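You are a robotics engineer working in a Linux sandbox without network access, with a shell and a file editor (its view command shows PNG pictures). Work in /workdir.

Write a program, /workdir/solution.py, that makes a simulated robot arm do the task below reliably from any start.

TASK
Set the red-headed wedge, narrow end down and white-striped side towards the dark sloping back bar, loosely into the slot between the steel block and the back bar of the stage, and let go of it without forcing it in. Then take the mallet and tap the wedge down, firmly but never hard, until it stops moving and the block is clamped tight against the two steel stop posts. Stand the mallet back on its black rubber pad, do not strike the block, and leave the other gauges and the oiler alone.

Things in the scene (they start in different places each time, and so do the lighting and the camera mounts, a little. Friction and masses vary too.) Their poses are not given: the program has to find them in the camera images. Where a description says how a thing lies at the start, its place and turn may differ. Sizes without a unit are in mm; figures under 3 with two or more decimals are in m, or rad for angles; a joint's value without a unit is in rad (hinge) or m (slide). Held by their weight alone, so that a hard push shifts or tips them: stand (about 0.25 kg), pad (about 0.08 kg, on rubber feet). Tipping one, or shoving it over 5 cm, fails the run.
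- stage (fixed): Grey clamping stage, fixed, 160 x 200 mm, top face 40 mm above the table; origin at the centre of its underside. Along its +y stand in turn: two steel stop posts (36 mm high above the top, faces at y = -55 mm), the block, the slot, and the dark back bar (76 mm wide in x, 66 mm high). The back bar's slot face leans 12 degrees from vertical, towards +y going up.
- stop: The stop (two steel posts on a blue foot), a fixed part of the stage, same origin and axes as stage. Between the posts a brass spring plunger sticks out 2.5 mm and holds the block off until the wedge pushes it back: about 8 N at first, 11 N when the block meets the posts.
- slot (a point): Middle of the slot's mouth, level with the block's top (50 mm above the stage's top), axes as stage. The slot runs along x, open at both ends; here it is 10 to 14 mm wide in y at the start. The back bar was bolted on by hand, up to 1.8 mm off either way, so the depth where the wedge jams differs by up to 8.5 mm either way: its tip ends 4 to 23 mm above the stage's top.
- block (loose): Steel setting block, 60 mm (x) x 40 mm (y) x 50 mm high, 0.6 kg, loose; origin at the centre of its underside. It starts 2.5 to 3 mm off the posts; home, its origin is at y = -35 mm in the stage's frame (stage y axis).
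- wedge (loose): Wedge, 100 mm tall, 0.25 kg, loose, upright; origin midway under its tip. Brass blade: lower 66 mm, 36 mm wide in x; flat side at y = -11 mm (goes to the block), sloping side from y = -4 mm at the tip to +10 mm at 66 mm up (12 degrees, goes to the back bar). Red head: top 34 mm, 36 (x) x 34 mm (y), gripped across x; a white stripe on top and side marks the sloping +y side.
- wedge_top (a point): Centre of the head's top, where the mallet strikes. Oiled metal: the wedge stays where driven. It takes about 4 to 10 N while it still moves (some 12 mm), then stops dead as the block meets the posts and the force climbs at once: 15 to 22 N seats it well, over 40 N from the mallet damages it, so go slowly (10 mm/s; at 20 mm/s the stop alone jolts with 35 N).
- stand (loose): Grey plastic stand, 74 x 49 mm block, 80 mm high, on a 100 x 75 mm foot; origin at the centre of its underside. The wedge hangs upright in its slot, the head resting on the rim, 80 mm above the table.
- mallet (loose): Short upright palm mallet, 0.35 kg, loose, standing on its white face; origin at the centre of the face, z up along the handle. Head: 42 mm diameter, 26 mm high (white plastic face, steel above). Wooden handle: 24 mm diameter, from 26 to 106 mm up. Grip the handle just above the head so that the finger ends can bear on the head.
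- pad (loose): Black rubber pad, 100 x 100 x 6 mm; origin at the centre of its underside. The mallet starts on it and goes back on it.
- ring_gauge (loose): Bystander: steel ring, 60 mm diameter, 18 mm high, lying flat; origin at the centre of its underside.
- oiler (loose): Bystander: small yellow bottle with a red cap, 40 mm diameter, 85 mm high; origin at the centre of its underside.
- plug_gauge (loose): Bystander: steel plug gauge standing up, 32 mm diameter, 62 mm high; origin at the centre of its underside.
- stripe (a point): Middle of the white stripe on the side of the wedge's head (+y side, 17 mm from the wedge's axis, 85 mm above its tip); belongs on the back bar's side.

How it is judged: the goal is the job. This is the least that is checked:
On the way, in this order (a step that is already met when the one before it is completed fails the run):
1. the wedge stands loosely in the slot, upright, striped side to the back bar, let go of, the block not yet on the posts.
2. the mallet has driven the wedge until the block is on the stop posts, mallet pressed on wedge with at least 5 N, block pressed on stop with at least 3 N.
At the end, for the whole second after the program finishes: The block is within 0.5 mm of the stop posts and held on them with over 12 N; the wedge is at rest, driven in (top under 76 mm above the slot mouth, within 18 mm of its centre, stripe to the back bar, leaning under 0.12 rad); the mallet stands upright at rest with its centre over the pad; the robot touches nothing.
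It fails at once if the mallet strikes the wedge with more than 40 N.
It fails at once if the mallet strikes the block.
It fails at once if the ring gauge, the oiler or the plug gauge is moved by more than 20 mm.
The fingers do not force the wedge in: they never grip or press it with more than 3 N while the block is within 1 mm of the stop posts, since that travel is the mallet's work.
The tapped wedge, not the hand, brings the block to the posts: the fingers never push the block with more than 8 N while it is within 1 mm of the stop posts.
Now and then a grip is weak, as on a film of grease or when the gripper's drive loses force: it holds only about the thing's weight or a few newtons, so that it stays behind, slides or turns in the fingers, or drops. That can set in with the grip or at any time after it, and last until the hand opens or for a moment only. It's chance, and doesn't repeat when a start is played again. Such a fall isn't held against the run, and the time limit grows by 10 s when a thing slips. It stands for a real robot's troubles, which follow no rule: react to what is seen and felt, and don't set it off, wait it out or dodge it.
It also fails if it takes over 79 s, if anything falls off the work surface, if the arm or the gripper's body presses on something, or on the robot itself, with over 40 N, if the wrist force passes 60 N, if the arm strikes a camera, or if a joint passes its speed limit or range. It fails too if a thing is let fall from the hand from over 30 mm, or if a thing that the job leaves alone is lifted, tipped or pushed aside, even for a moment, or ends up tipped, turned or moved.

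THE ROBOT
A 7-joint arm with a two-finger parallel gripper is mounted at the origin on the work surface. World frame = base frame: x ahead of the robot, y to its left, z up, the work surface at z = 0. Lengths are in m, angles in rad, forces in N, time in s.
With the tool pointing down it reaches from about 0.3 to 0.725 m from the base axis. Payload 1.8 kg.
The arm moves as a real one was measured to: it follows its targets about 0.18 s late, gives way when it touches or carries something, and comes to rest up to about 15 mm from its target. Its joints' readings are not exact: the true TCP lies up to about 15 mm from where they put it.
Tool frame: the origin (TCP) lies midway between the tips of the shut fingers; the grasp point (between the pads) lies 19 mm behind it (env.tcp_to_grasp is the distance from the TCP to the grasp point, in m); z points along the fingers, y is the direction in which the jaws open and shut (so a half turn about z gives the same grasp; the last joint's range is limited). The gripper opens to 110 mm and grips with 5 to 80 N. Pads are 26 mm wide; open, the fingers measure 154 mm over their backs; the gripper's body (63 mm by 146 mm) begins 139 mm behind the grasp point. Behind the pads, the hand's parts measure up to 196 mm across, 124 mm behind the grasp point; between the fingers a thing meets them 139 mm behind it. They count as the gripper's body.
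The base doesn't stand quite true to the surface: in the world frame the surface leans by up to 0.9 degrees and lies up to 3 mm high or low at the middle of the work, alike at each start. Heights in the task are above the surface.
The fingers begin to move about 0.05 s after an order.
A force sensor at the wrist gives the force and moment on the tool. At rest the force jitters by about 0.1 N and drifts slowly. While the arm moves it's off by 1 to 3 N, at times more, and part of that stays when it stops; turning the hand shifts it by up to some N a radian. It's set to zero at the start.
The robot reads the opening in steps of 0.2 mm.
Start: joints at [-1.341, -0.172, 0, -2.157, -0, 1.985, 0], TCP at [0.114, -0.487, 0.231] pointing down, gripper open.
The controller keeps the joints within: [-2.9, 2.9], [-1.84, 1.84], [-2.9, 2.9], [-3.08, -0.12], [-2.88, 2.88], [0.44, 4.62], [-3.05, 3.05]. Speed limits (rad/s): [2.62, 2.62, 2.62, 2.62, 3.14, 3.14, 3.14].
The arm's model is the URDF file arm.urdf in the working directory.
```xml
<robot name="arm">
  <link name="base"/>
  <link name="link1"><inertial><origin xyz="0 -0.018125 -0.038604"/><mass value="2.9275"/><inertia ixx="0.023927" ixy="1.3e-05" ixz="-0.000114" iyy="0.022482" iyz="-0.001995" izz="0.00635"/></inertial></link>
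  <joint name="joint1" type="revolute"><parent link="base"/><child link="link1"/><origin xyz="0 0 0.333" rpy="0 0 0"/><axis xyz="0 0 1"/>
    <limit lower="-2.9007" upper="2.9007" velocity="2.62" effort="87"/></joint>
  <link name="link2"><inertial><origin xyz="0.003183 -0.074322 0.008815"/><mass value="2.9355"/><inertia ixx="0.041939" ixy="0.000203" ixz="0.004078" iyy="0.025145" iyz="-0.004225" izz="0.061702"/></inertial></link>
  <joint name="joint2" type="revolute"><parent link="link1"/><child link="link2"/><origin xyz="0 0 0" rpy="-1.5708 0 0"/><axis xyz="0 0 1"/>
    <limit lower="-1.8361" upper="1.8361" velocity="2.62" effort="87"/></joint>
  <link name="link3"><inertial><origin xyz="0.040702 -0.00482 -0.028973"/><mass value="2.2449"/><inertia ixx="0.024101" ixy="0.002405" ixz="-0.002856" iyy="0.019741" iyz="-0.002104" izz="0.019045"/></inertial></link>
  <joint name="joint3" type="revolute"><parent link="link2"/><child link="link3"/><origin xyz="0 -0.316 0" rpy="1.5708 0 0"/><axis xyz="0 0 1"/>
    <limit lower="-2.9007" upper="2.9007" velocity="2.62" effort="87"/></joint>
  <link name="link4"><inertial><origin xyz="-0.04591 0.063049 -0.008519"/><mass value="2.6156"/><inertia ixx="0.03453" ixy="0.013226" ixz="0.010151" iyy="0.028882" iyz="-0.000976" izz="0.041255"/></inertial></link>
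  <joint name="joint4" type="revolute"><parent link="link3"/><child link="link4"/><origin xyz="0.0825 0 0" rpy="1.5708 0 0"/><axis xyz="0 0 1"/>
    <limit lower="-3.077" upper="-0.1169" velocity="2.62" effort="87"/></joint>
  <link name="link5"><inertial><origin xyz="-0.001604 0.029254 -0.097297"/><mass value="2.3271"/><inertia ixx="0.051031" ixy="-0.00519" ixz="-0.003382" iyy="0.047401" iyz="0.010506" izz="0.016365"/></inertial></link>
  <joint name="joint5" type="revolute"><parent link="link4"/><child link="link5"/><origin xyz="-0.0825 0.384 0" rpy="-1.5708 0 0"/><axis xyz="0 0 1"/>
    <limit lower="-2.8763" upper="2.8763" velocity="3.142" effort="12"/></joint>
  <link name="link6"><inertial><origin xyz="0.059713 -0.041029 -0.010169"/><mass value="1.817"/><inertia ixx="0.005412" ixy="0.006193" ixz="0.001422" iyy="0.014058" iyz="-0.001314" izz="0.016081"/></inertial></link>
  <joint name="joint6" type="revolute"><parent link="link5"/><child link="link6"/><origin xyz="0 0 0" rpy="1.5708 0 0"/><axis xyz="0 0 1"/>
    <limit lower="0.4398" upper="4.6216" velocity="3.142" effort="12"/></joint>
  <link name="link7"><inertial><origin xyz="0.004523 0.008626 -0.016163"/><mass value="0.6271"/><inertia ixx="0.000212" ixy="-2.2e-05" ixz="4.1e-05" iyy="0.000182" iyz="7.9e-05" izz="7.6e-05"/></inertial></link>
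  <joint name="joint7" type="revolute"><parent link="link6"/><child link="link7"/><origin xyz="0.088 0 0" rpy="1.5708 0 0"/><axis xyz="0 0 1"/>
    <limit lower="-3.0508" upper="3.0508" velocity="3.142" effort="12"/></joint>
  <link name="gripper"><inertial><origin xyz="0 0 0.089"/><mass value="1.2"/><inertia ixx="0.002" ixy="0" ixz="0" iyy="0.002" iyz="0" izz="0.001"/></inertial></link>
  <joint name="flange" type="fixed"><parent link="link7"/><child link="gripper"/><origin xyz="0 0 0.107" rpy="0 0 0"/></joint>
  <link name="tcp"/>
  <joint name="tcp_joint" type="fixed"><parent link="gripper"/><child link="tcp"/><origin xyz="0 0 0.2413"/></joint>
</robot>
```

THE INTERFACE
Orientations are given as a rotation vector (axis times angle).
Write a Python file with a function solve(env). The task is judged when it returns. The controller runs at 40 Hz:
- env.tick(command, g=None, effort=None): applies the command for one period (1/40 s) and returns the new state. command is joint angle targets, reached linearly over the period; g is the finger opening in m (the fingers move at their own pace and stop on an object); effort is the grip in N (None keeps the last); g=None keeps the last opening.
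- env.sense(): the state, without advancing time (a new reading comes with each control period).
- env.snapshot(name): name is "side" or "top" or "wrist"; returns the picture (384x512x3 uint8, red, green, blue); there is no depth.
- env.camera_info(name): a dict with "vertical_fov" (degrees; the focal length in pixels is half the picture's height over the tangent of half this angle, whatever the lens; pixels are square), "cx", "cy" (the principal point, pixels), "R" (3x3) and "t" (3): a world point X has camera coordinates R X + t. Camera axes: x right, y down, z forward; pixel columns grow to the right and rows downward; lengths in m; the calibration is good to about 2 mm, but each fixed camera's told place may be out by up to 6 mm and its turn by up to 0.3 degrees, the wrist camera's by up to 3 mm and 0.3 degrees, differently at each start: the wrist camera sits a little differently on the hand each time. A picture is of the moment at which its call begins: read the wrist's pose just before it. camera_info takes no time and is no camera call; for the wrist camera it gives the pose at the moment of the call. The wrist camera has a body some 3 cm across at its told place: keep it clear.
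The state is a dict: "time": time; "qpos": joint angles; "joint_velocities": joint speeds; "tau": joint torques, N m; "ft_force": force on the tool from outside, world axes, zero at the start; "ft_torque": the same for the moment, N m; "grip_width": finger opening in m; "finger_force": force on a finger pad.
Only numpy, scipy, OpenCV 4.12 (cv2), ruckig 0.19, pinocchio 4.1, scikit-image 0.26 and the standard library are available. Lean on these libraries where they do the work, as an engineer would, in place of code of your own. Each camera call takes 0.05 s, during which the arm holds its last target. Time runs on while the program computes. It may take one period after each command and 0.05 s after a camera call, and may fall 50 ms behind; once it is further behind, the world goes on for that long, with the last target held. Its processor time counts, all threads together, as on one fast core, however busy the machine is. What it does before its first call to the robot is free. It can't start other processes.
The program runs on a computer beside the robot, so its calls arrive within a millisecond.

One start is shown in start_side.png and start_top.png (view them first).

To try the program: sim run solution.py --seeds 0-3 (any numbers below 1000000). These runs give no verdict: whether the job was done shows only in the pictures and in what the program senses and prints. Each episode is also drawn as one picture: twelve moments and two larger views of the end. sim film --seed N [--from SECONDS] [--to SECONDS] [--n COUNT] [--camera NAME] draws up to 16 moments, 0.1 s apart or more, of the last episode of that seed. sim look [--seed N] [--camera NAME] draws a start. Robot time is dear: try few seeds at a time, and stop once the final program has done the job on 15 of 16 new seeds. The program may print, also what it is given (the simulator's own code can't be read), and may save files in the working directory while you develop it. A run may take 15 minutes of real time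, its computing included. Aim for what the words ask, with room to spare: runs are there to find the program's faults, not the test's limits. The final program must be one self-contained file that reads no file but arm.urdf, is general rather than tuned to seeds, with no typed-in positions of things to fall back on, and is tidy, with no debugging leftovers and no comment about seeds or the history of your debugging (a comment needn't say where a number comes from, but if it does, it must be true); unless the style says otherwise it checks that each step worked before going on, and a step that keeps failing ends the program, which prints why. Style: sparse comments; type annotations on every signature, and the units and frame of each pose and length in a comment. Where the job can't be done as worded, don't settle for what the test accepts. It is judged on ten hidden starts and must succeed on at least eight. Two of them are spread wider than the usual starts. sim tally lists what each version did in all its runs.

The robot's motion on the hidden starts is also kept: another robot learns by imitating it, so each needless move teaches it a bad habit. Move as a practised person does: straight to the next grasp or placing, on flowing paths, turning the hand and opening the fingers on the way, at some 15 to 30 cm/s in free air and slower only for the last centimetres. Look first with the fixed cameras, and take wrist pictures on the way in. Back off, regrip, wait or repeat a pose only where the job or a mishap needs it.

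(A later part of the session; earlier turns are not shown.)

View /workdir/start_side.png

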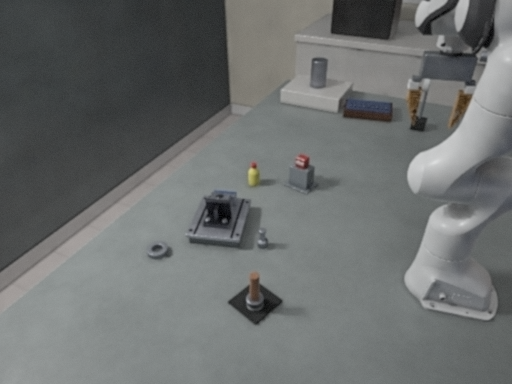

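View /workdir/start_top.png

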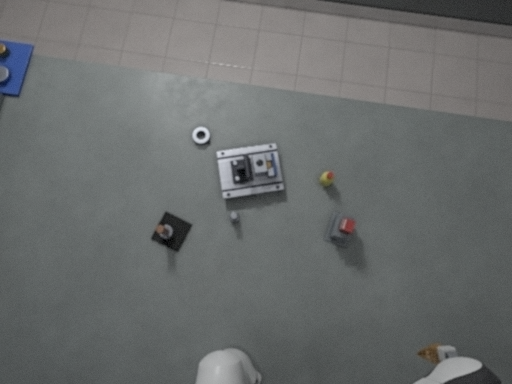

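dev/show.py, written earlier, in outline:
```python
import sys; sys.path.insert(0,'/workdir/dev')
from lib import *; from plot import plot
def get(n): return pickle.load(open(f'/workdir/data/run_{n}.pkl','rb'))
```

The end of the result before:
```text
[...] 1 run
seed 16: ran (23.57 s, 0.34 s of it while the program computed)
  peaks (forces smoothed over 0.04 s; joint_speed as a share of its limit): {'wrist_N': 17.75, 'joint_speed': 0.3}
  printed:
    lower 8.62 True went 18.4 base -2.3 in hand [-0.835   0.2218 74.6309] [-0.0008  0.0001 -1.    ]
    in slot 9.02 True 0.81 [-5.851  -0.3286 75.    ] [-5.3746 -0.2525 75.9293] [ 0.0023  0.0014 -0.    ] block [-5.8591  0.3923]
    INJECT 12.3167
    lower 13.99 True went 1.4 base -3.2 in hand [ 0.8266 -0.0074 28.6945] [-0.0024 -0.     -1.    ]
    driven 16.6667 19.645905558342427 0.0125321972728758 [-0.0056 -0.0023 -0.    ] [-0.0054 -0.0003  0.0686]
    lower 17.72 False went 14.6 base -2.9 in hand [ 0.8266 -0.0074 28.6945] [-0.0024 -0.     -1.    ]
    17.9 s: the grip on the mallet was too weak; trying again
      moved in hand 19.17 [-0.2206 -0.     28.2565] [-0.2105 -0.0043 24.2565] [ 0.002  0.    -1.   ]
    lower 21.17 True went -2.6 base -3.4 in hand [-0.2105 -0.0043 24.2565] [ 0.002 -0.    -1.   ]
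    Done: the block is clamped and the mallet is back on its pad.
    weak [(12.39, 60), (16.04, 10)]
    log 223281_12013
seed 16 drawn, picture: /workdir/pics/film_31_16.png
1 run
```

```bash
cd /workdir; python dev/show.py 223280_12018 9.5 16.5 v | grep -v "n44"; sim film --seed 15 --from 9 --to 15 --n 8 --camera side
```

View /workdir/pics/b.png

View /workdir/pics/film_33_15.png

```text
10.89 n354 0.69/80 [ 445.6155 -238.3944  160.9518] [ 0.2943 -1.96   -2.1584]
11.42 n354 0.82/94 [ 473.4743 -222.0387  205.0567] [ 0.4033 -1.7149 -2.1392]
11.94 n354 0.88/101 [ 524.351  -183.7749  185.3112] [ 0.5905 -1.1579 -1.9299]
12.29 n354 0.90/103 [ 545.5855 -154.1203  173.1413] [ 0.617  -0.8291 -1.7171]
12.29 n392 0.66/218 [573.1569 -89.1134  -1.4441] [-0.0068  0.0028 -0.312 ]
12.64 n354 0.90/103 [ 556.4768 -126.6736  161.6926] [ 0.5735 -0.5486 -1.465 ]
12.64 n392 0.78/246 [572.2536 -90.8533  -2.3725] [-0.0007  0.0056 -0.3146]
12.97 n354 0.89/102 [ 559.7155 -106.3849  152.9768] [ 0.4856 -0.338  -1.2072]
12.97 n392 0.73/218 [572.721  -92.0255  -0.6105] [-0.0074  0.0004 -0.3152]
13.29 n354 0.94/108 [559.8552 -94.0249 146.1119] [ 0.3622 -0.1773 -0.9315]
13.29 n392 0.83/219 [573.2613 -93.6668  -0.471 ] [ 0.0095 -0.0066 -0.3176]
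13.64 n354 0.95/109 [561.4455 -89.3057 141.6443] [ 0.2034 -0.0622 -0.6183]
13.64 n392 0.87/209 [574.6069 -94.7753   1.2967] [ 0.0018 -0.0025 -0.3125]
13.97 n354 0.92/106 [567.9082 -92.416  138.2697] [ 0.052  -0.0096 -0.369 ]
13.97 n392 0.89/226 [576.3935 -94.2427   2.7079] [ 0.004 -0.007 -0.314]
14.49 n354 0.77/88 [576.2932 -92.5837 101.8929] [ 0.0032 -0.0046 -0.3138]
14.72 n354 0.77/89 [576.3052 -92.4997  97.9695] [ 0.0024 -0.0062 -0.3134]
14.72 n392 0.73/167 [575.5934 -94.1507   2.6372] [ 0.0019 -0.0035 -0.3172]
14.84 n354 0.74/84 [576.3649 -92.4228  96.1164] [ 0.0024 -0.0071 -0.313 ]
14.84 n392 0.76/175 [575.6383 -93.7698   2.6382] [-0.0001 -0.0064 -0.319 ]
15.54 n354 0.86/99 [575.1582 -93.7204 123.0129] [-0.0045 -0.0051 -0.3186]
15.54 n392 0.78/184 [576.1182 -93.2302   3.1341] [ 0.0044 -0.0067 -0.3191]
16.07 n354 0.78/90 [575.1255 -91.0179 101.1363] [ 0.007  -0.005  -0.3168]
16.07 n392 0.77/176 [575.6838 -94.1016   2.5976] [ 0.0008 -0.0023 -0.3177]
16.29 n354 0.73/84 [574.6736 -91.7749  96.7304] [ 0.007  -0.0027 -0.318 ]
16.29 n392 0.78/179 [575.4518 -94.0833   2.5278] [-0.0002 -0.0053 -0.3177]
16.42 n354 0.75/86 [574.46   -92.9431  96.3474] [ 0.0032 -0.0011 -0.3171]
16.42 n392 0.78/178 [575.6308 -93.7381   2.8779] [ 0.0002 -0.0039 -0.3177]
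picture: /workdir/pics/part_1_15.png
```

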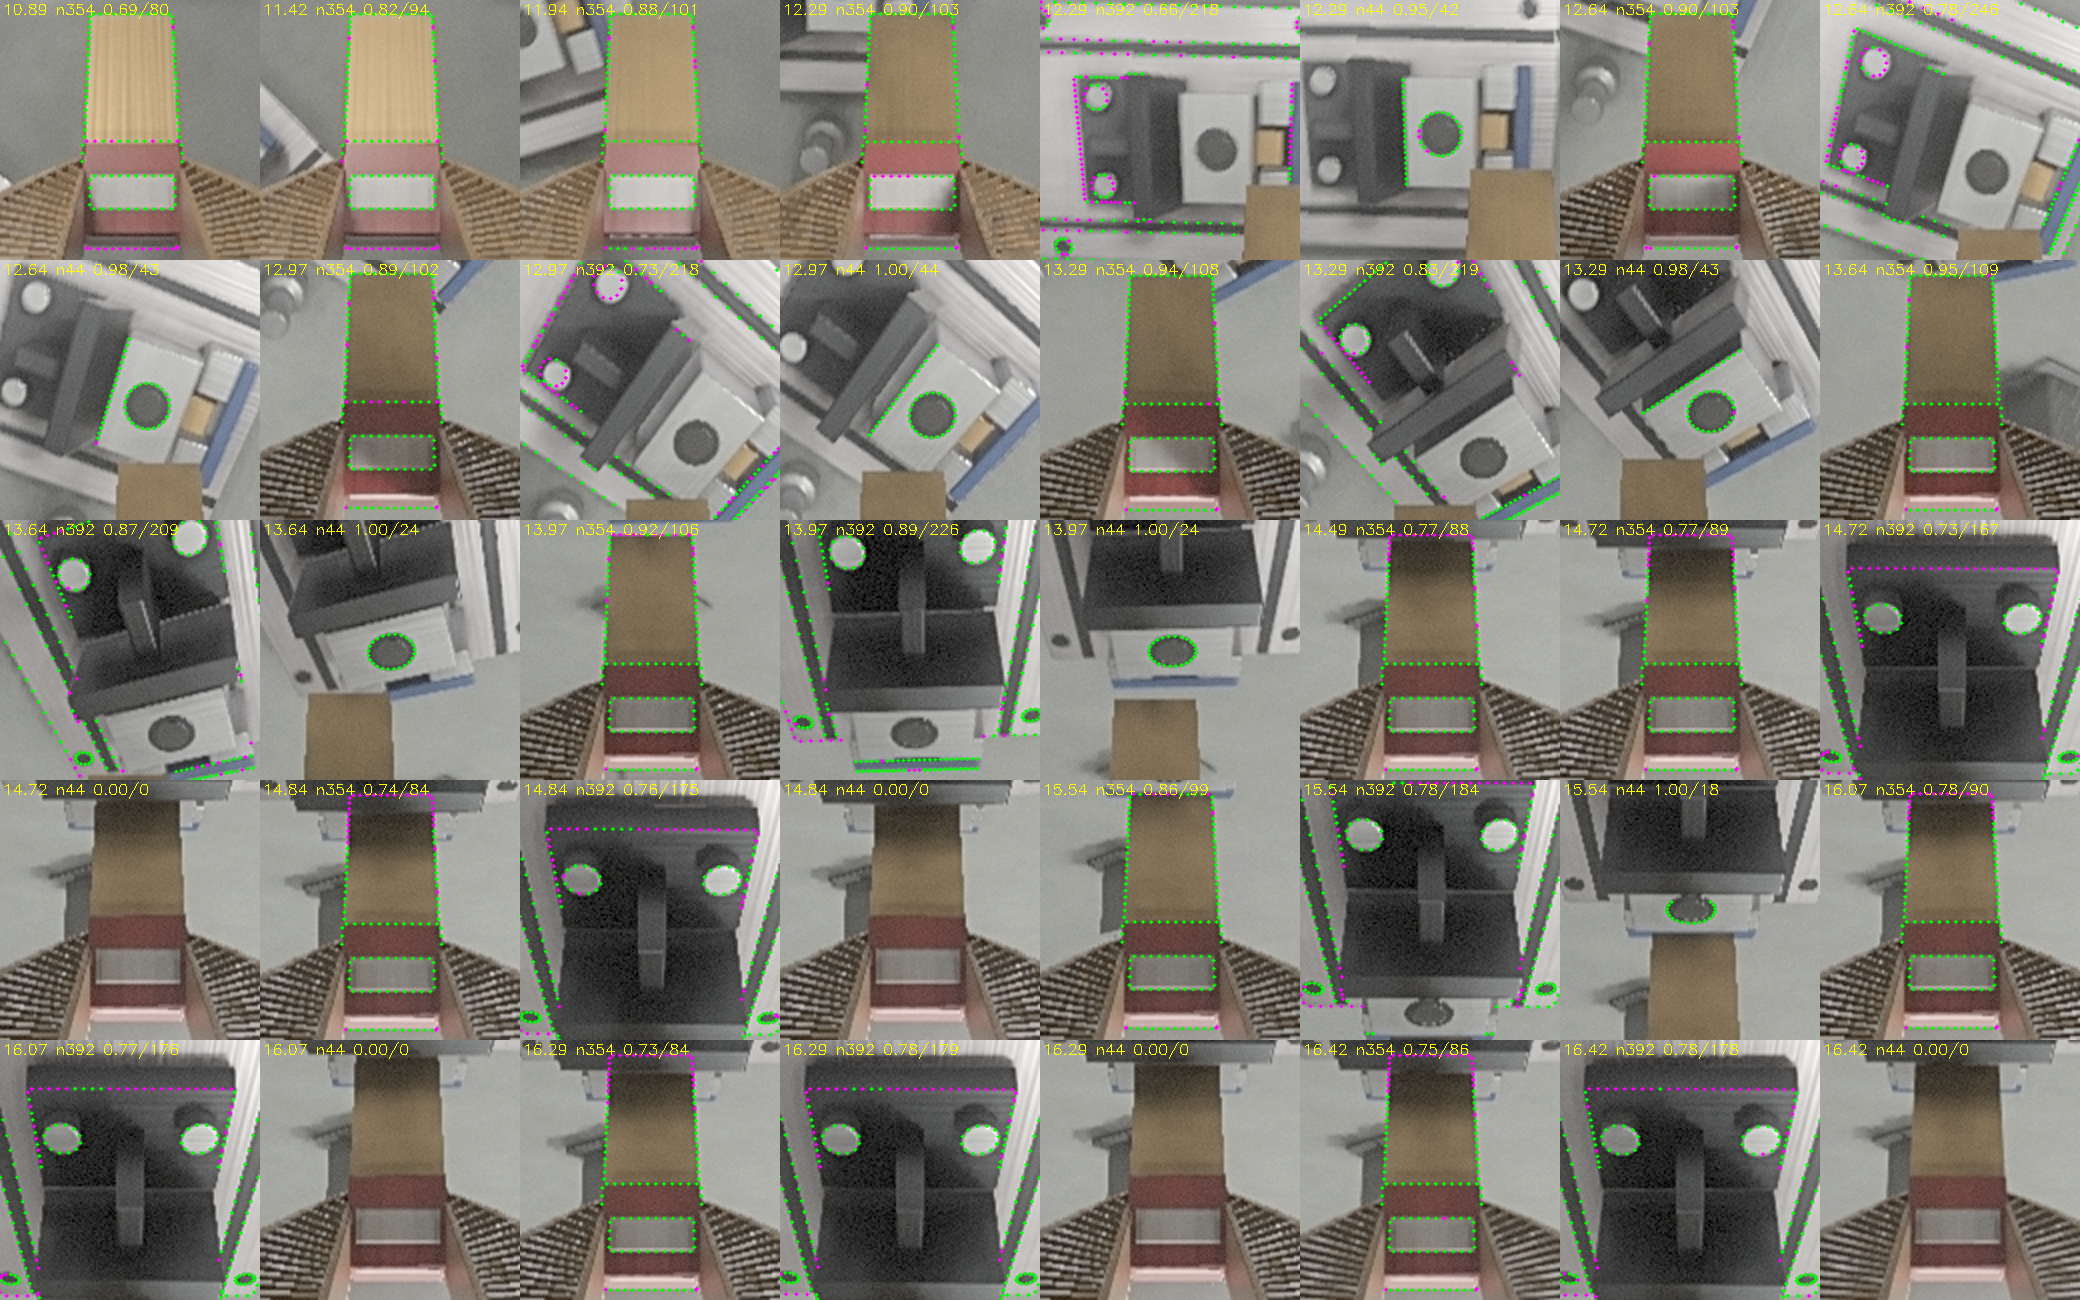

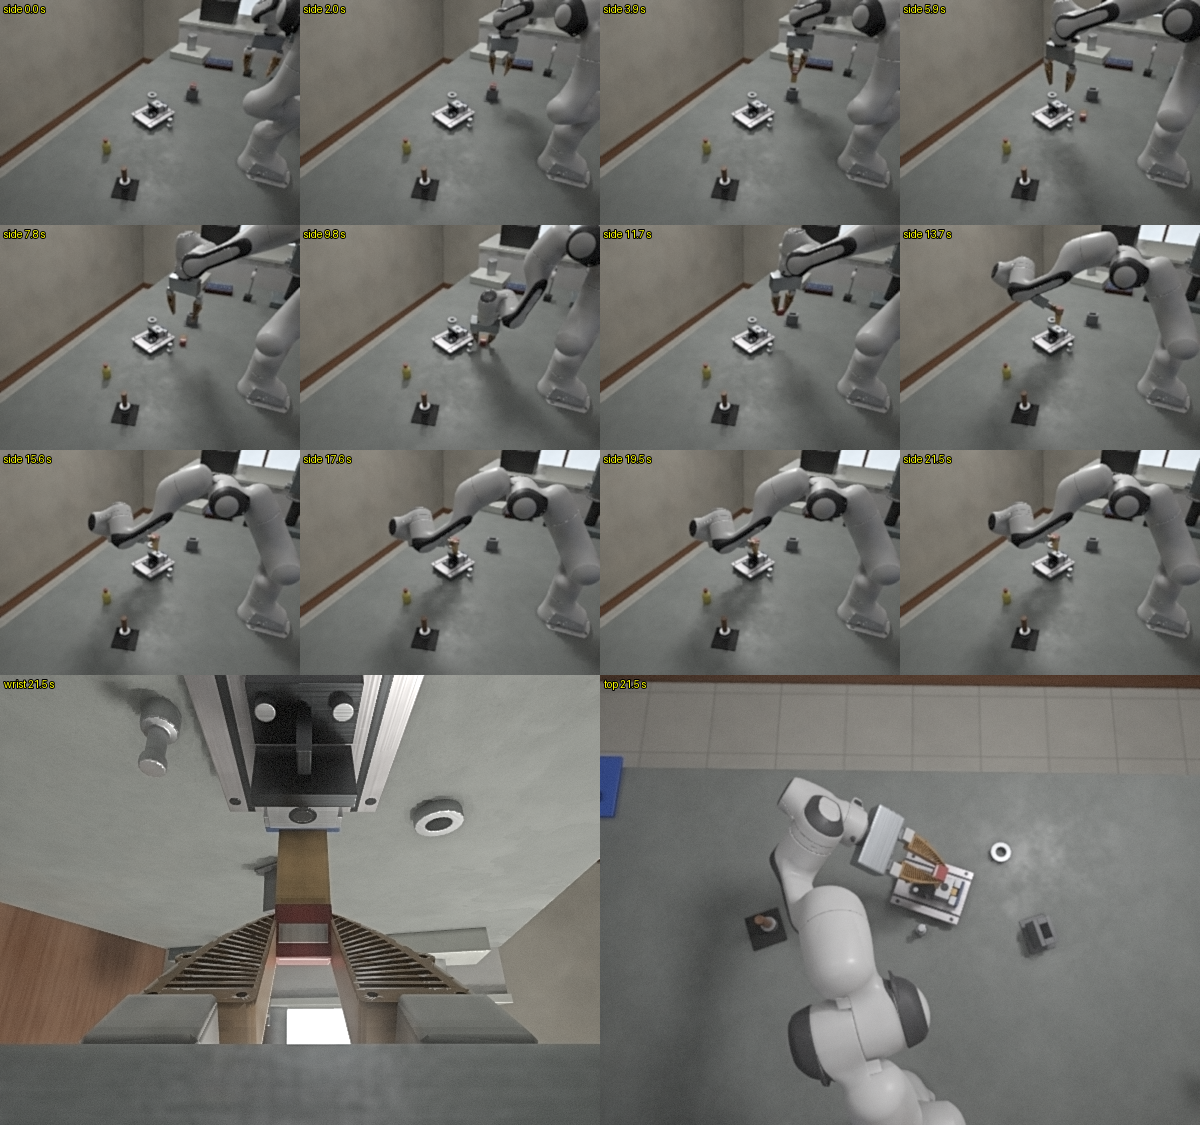

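```bash
cd /workdir; python dev/show.py 223301_12017 19 30 v; cp pics/b.png pics/c.png; python dev/show.py 223300_12015 27 42 v | grep -E "n196|n9"; python dev/show.py 223281_12013 11 22; cat > dev/an12.py <<'E'
from show import *
L=get('223281_12013'); ims=[];k=Kinematics()
H=dict(L['held'])
for n,i,st,im in L['pics']:
    if n=='wrist' and st['time']>11.2 and st['time'] in H:
        p=Picture(im,i,L['fits'][-1]['camera']); p.rgb=im; f=L['fits'][-1]; tool=f['screens'][0][1]; p.screens=[(make_hand(.022),tool)]
        o=overlay(S,p,[(HANDLE.above(.105),tool@H[st['time']])],crop=(220,175,90,120),f=3); cv2.putText(o,'%.2f'%st['time'],(2,14),0,.5,(0,255,255)); ims.append(o)
grid(ims[:21],7,'b.png')
E
python dev/an12.py
```

View /workdir/pics/c.png

View /workdir/pics/b.png

```text
22.08 n196 0.87/83 [552.8428 284.7273   3.7633] [-0.0005 -0.0003  1.439 ]
22.43 n196 0.90/65 [552.3796 286.3176   2.7372] [-0.0007  0.0001  1.4425]
22.76 n196 1.00/39 [551.2805 287.7552   2.627 ] [-0.0005  0.0003  1.4455]
23.08 n196 0.58/7 [547.8923 288.2257  -0.6539] [-0.0002  0.      1.4625]
23.43 n196 0.00/0 [551.2805 287.7552  -0.3968] [0.     0.     1.4455]
23.76 n196 0.00/0 [551.2805 287.7552  -0.3968] [0.     0.     1.4455]
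24.08 n196 0.00/0 [551.2805 287.7552  -0.3968] [0.     0.     1.4455]
25.71 n972 0.46/48 [535.8085 298.7185   1.4313] [ 0.0051 -0.001   0.9655]
26.11 n972 0.48/49 [535.9298 298.5618   1.006 ] [0.0058 0.0003 0.9655]
26.11 n1332 0.45/49 [678.9729 254.3578  19.2923] [1.4826 0.8931 0.8203]
26.11 n1332 0.24/26 [651.3547 278.8493  17.985 ] [1.5432 0.7395 0.6813]
26.11 n1332 0.44/47 [677.4624 251.3185  20.1238] [1.4651 0.9457 0.8247]
26.11 n1332 0.26/24 [522.0268 306.6478  18.2845] [1.4936 0.8395 0.7705]
26.11 n1332 0.22/20 [522.6396 310.1528  21.1889] [1.5659 0.7128 0.6345]
26.11 n1332 0.27/31 [573.6115 333.9192  22.3535] [ 1.7013  0.0005 -0.0014]
26.11 n972 0.50/52 [536.0829 298.4599   0.7375] [ 0.0046  0.0022 -0.    ]
26.11 n1332 0.36/32 [ 833.2866 -185.9724   17.8527] [ 0.6784 -1.9252 -1.7585]
26.11 n1332 0.00/0 [696.6636 -91.3506  20.6462] [1.5509 0.7195 0.6527]
26.11 n1332 0.26/22 [ 834.5503 -179.4331   19.1417] [ 0.9554 -1.6915 -1.5258]
26.11 n1332 0.26/20 [ 778.2094 -107.2822   58.8757] [ 0.9653 -1.6501 -1.518 ]
26.11 n1332 0.21/18 [ 768.8264 -134.8584   59.3205] [ 0.7064 -1.8992 -1.7354]
26.11 n1332 0.38/31 [ 772.1271 -111.1265   64.3141] [ 0.5335 -2.0937 -1.8183]
26.11 n1332 0.33/16 [525.3022 285.4245  21.6561] [0.3976 2.1427 1.9062]
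26.11 n1332 0.15/10 [518.7763 289.7701  24.438 ] [0.7337 1.9538 1.6751]
26.11 n1332 0.15/17 [539.7768 278.4789  17.6834] [0.5469 2.0015 1.8479]
26.11 n1332 0.19/21 [ 683.2611 -218.032    19.162 ] [ 1.6377 -0.3079 -0.2815]
26.11 n1332 0.19/21 [ 685.3122 -219.4976   20.9568] [ 1.6321 -0.4579 -0.4143]
26.11 n1332 0.17/19 [ 685.0365 -216.8478   23.4233] [ 1.6164 -0.5676 -0.5   ]
26.11 n1332 0.36/41 [610.074  227.9242  22.8053] [1.1221 1.6027 1.3539]
26.11 n1332 0.27/31 [618.3469 214.6916  24.1288] [1.0312 1.7569 1.4317]
26.11 n1332 0.29/33 [625.2442 199.9615  20.6401] [0.8673 1.8254 1.5803]
26.11 n972 0.38/43 [675.788  241.0277  -5.648 ] [-0.0013 -0.001   0.    ]
26.11 n1332 0.46/55 [539.4329 283.91    20.6344] [ 1.1295 -1.5075 -1.3384]
26.11 n1332 0.54/74 [421.0195 341.0221  18.5433] [1.5235 0.7588 0.7096]
26.11 n1332 0.48/57 [511.0793 255.1303  19.3583] [ 0.5458 -2.0002 -1.8589]
26.11 n972 0.42/48 [449.8686 316.3471  -2.8443] [ 0.0005  0.0011 -0.    ]
26.11 n1332 0.40/53 [532.189  501.7297  23.0794] [1.6272 0.5885 0.5127]
26.11 n1332 0.44/58 [543.1524 509.3983  21.7171] [1.6333 0.4161 0.3705]
26.11 n1332 0.43/56 [546.4256 510.8612  18.3556] [1.6059 0.3557 0.3393]
26.11 n972 0.40/45 [544.1666 448.0253  -4.9246] [ 0.0025  0.002  -0.    ]
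26.11 n1332 0.48/56 [496.5133 241.9009  16.9491] [0.4872 2.0568 1.8902]
26.11 n1332 0.50/58 [497.9717 241.1421  16.979 ] [0.4511 2.0635 1.9008]
26.11 n1332 0.41/48 [486.4517 247.5333  16.8828] [0.6057 1.9713 1.8256]
26.11 n972 0.78/88 [524.3829 304.922   -4.3091] [0.0016 0.0006 0.    ]
26.11 n1332 0.00/0 [628.2123 -50.8902  20.2616] [1.3655 1.1458 1.0366]
26.11 n1332 0.14/11 [650.8373 -33.2339  61.1002] [1.6065 0.5853 0.5236]
26.11 n1332 0.18/13 [646.1258 -29.3022  58.0636] [1.5279 0.7015 0.6534]
26.11 n1332 0.22/21 [630.4762 -43.0634  61.0971] [1.4458 1.0127 0.9093]
26.11 n1332 0.55/58 [664.3825 260.6282  22.4811] [1.5893 0.7048 0.6136]
26.11 n1332 0.59/62 [669.6514 257.9294  21.1883] [1.6348 0.675  0.596 ]
26.11 n1332 0.34/38 [626.5342 268.7641  12.0048] [1.3839 0.8043 0.8441]
26.11 n972 0.24/27 [658.7798 263.7166  -1.0335] [-0.0006  0.0017 -0.    ]
26.11 n1332 0.23/3 [746.0444 -18.5426  21.6591] [1.6862 0.0014 0.0014]
26.11 n1332 0.49/34 [751.7658 -75.4152  23.2092] [1.7184 0.3143 0.2708]
26.11 n1332 0.00/0 [675.9743 -65.4505  19.9336] [1.4467 1.0051 0.9017]
26.11 n1332 0.49/34 [714.6522 -26.6816  63.1994] [1.7262 0.3405 0.2957]
26.11 n1332 0.45/27 [694.7669 -45.8231  57.6119] [1.583  0.7023 0.6142]
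26.11 n1332 0.14/4 [707.6498  25.942   61.4072] [1.6796 0.0316 0.0353]
26.11 n1332 0.16/16 [ 252.4462 -601.5327   13.1114] [ 1.6108 -0.162  -0.1581]
26.11 n1332 0.19/18 [ 224.5409 -677.0733   19.8647] [1.6594 0.1591 0.1477]
26.11 n1332 0.14/19 [ 191.3088 -917.5864   27.2204] [0.1954 2.2947 1.9708]
26.11 n1332 0.23/30 [684.2068 155.5133  18.6733] [ 1.3593 -1.0915 -1.0208]
26.11 n1332 0.19/25 [680.2461 153.5818  20.7603] [ 1.2834 -1.2438 -1.1436]
26.11 n1332 0.29/34 [687.3664 156.8864  17.5081] [ 1.4204 -0.952  -0.8942]
26.11 n1332 0.03/1 [701.4854 113.3524  19.9419] [1.5921 0.585  0.5315]
26.11 n1332 0.05/2 [700.4162  96.4988  23.2139] [1.5741 0.7335 0.6483]
26.11 n1332 0.04/2 [731.5546 112.9613  20.913 ] [1.6567 0.2967 0.268 ]
26.11 n1332 0.26/29 [654.4053  90.6491  62.1689] [1.3595 1.1864 1.066 ]
26.11 n1332 0.24/25 [661.8809 146.9762  63.8289] [1.574  0.7653 0.6768]
26.11 n1332 0.21/25 [685.9826  63.4704  58.4279] [1.0708 1.5501 1.4173]
29.43 n972 0.93/111 [537.3936 297.0455   6.839 ] [ 0.0004 -0.007   0.9655]
29.43 n196 0.97/93 [554.4869 283.7031   3.0828] [-0.0005 -0.      1.4388]
29.76 n972 0.67/78 [537.3212 296.4703   6.5115] [-0.004  -0.0039  0.9655]
29.76 n196 0.98/94 [554.4945 283.2075   2.8059] [-0.0011  0.0002  1.4377]
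28.18 n972 0.00/0 [478.4865 356.6935   6.0151] [ 0.    -0.    -0.002]
28.51 n972 0.86/96 [493.6526 350.0009   3.6823] [-0.0004 -0.002  -0.002 ]
28.51 n196 0.91/71 [498.1555 355.2318   0.4124] [0.0003 0.0007 1.3774]
28.83 n972 0.78/87 [494.0582 349.8657   6.3105] [ 0.0002 -0.0039 -0.002 ]
28.83 n196 0.92/82 [497.9646 355.427    1.7345] [-0.0005  0.0015  1.3787]
29.18 n972 0.81/90 [493.264  349.9733   6.3223] [-0.0002 -0.0027 -0.002 ]
29.18 n196 0.88/68 [497.041  355.4631   0.9399] [-0.0004  0.0014  1.3788]
38.41 n196 0.00/0 [497.041  355.4631   0.1055] [0.     0.     1.3788]
38.73 n196 0.87/61 [499.323  354.6801   2.8985] [0.0006 0.0029 1.3742]
39.06 n196 0.83/57 [498.6439 355.25     2.9899] [0.0007 0.0032 1.3736]
39.38 n196 0.85/55 [497.546  355.4986   1.256 ] [0.0002 0.0009 1.3756]
39.71 n196 0.86/54 [497.1026 355.5861   1.2792] [ 0.     -0.0001  1.3778]
```

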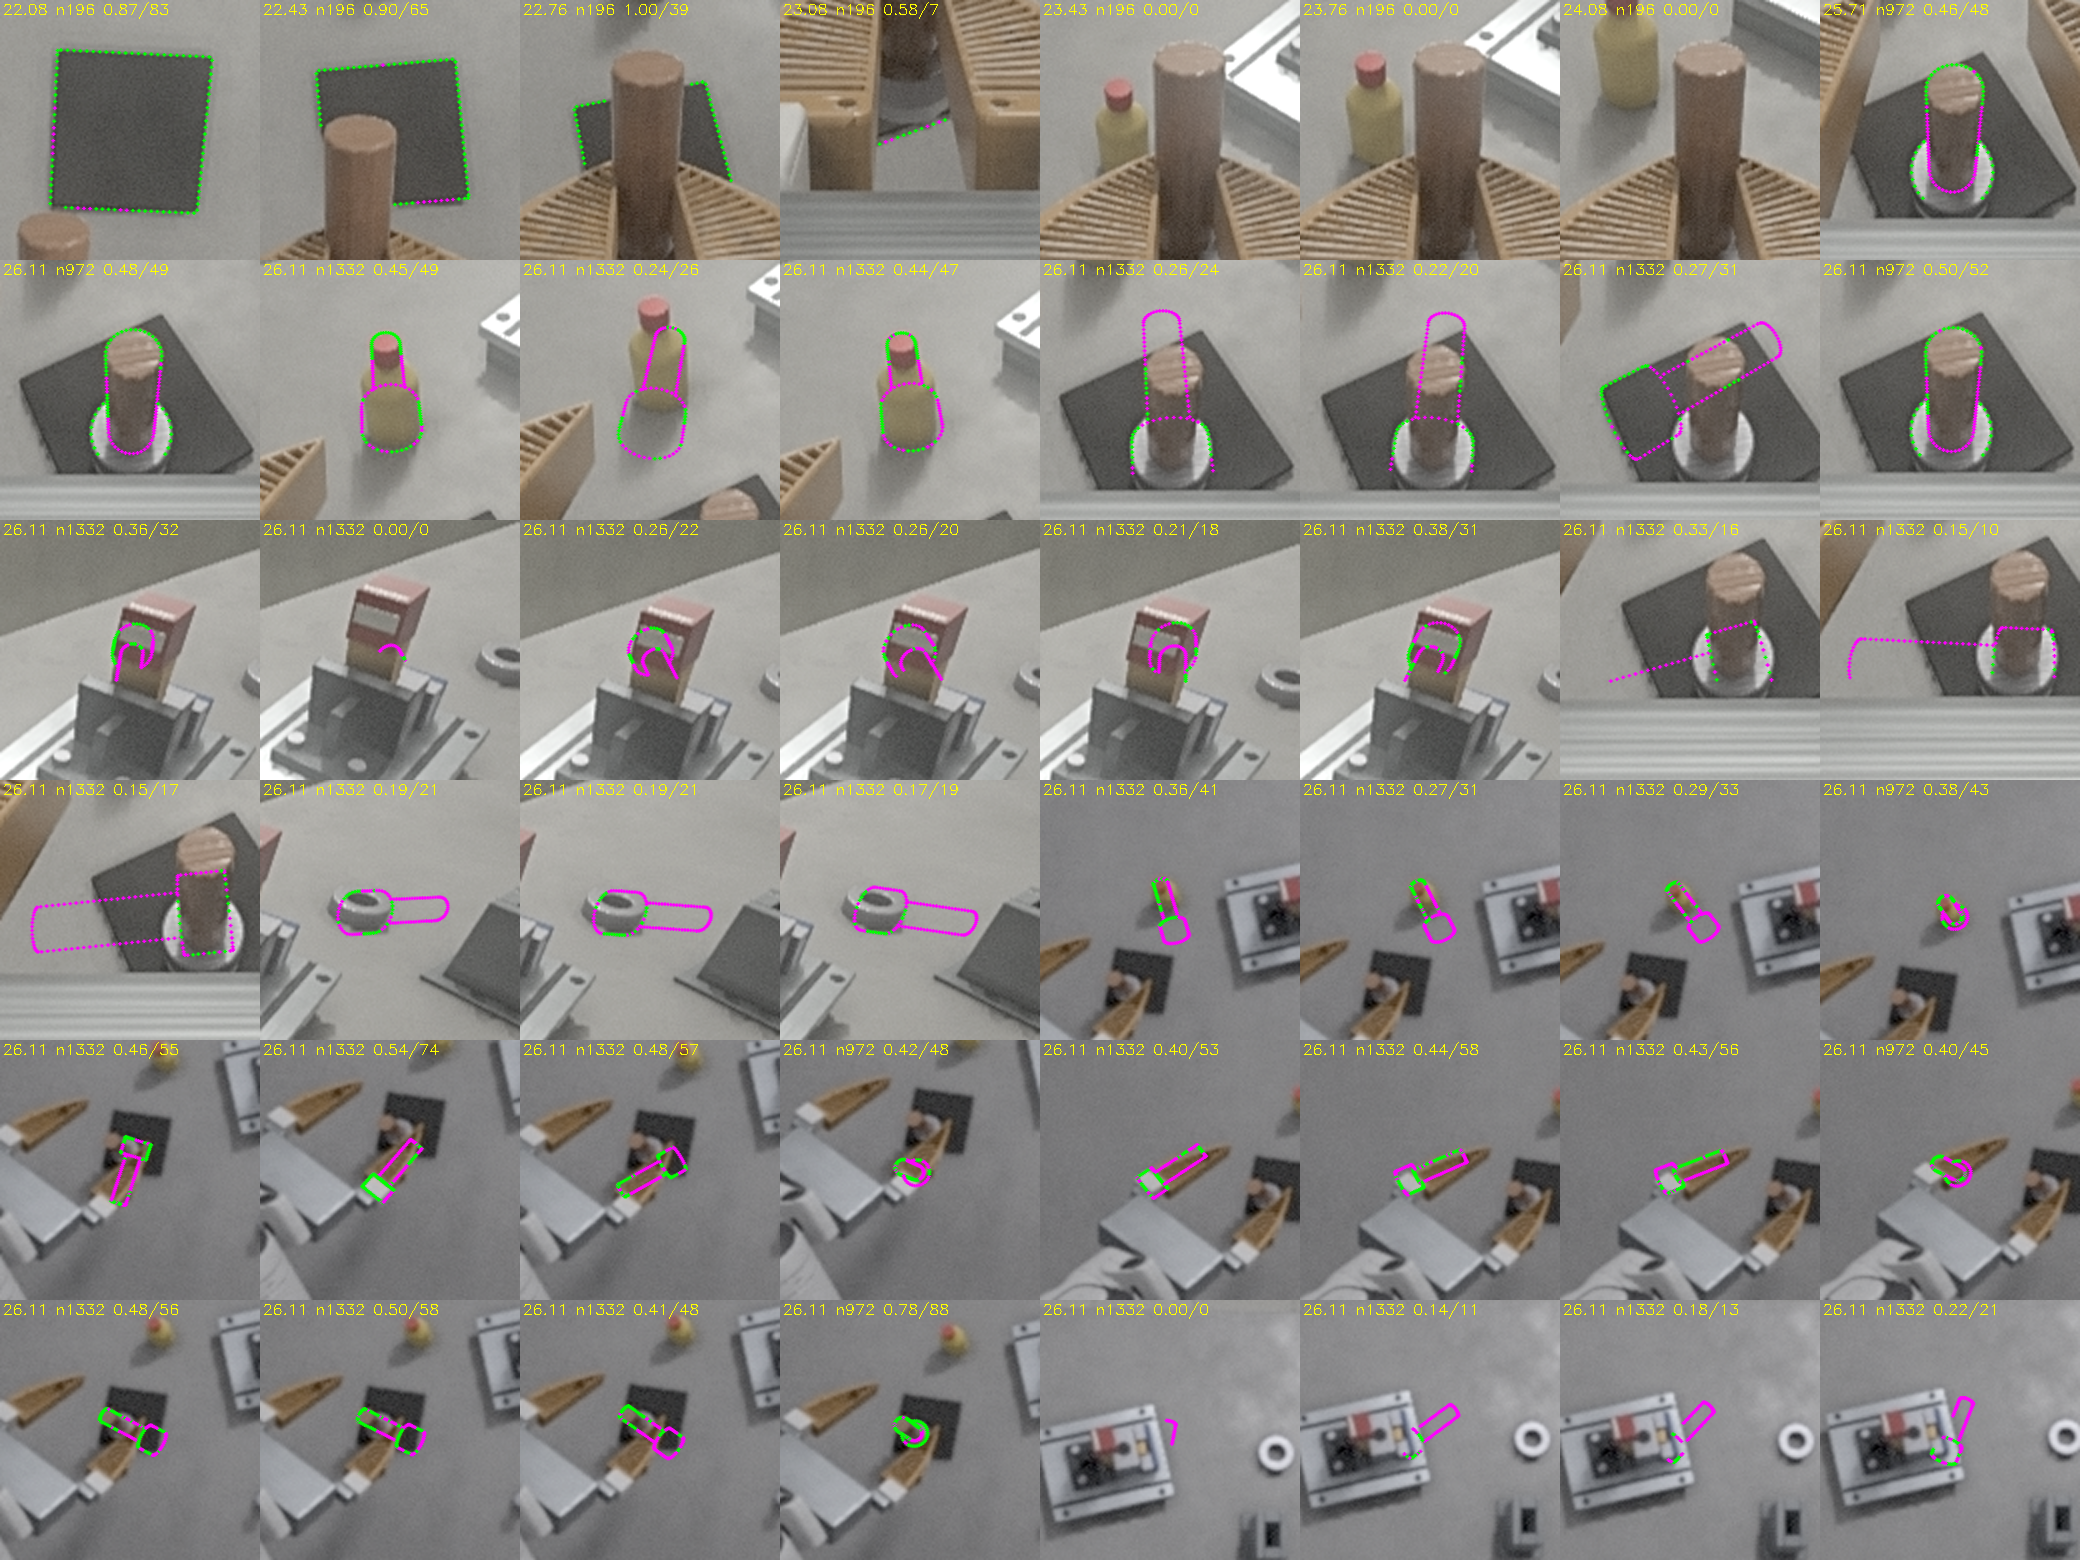

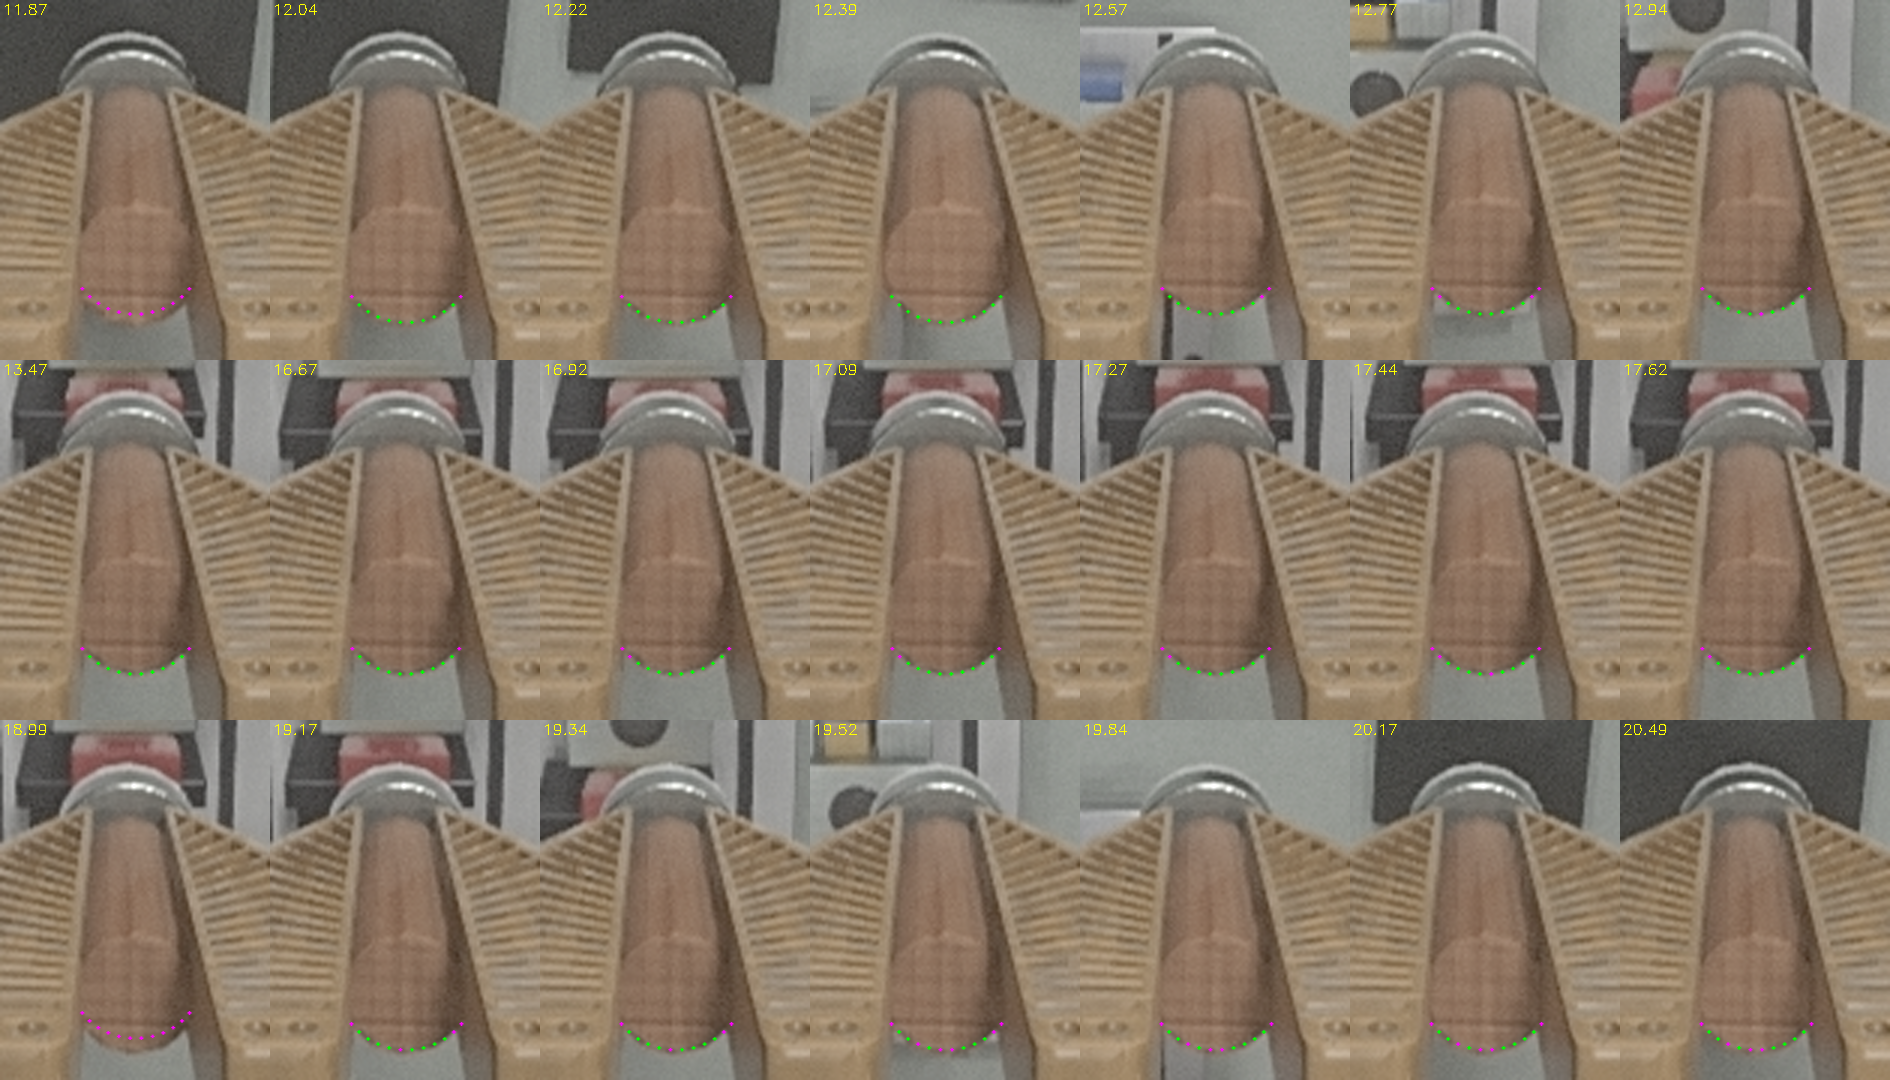

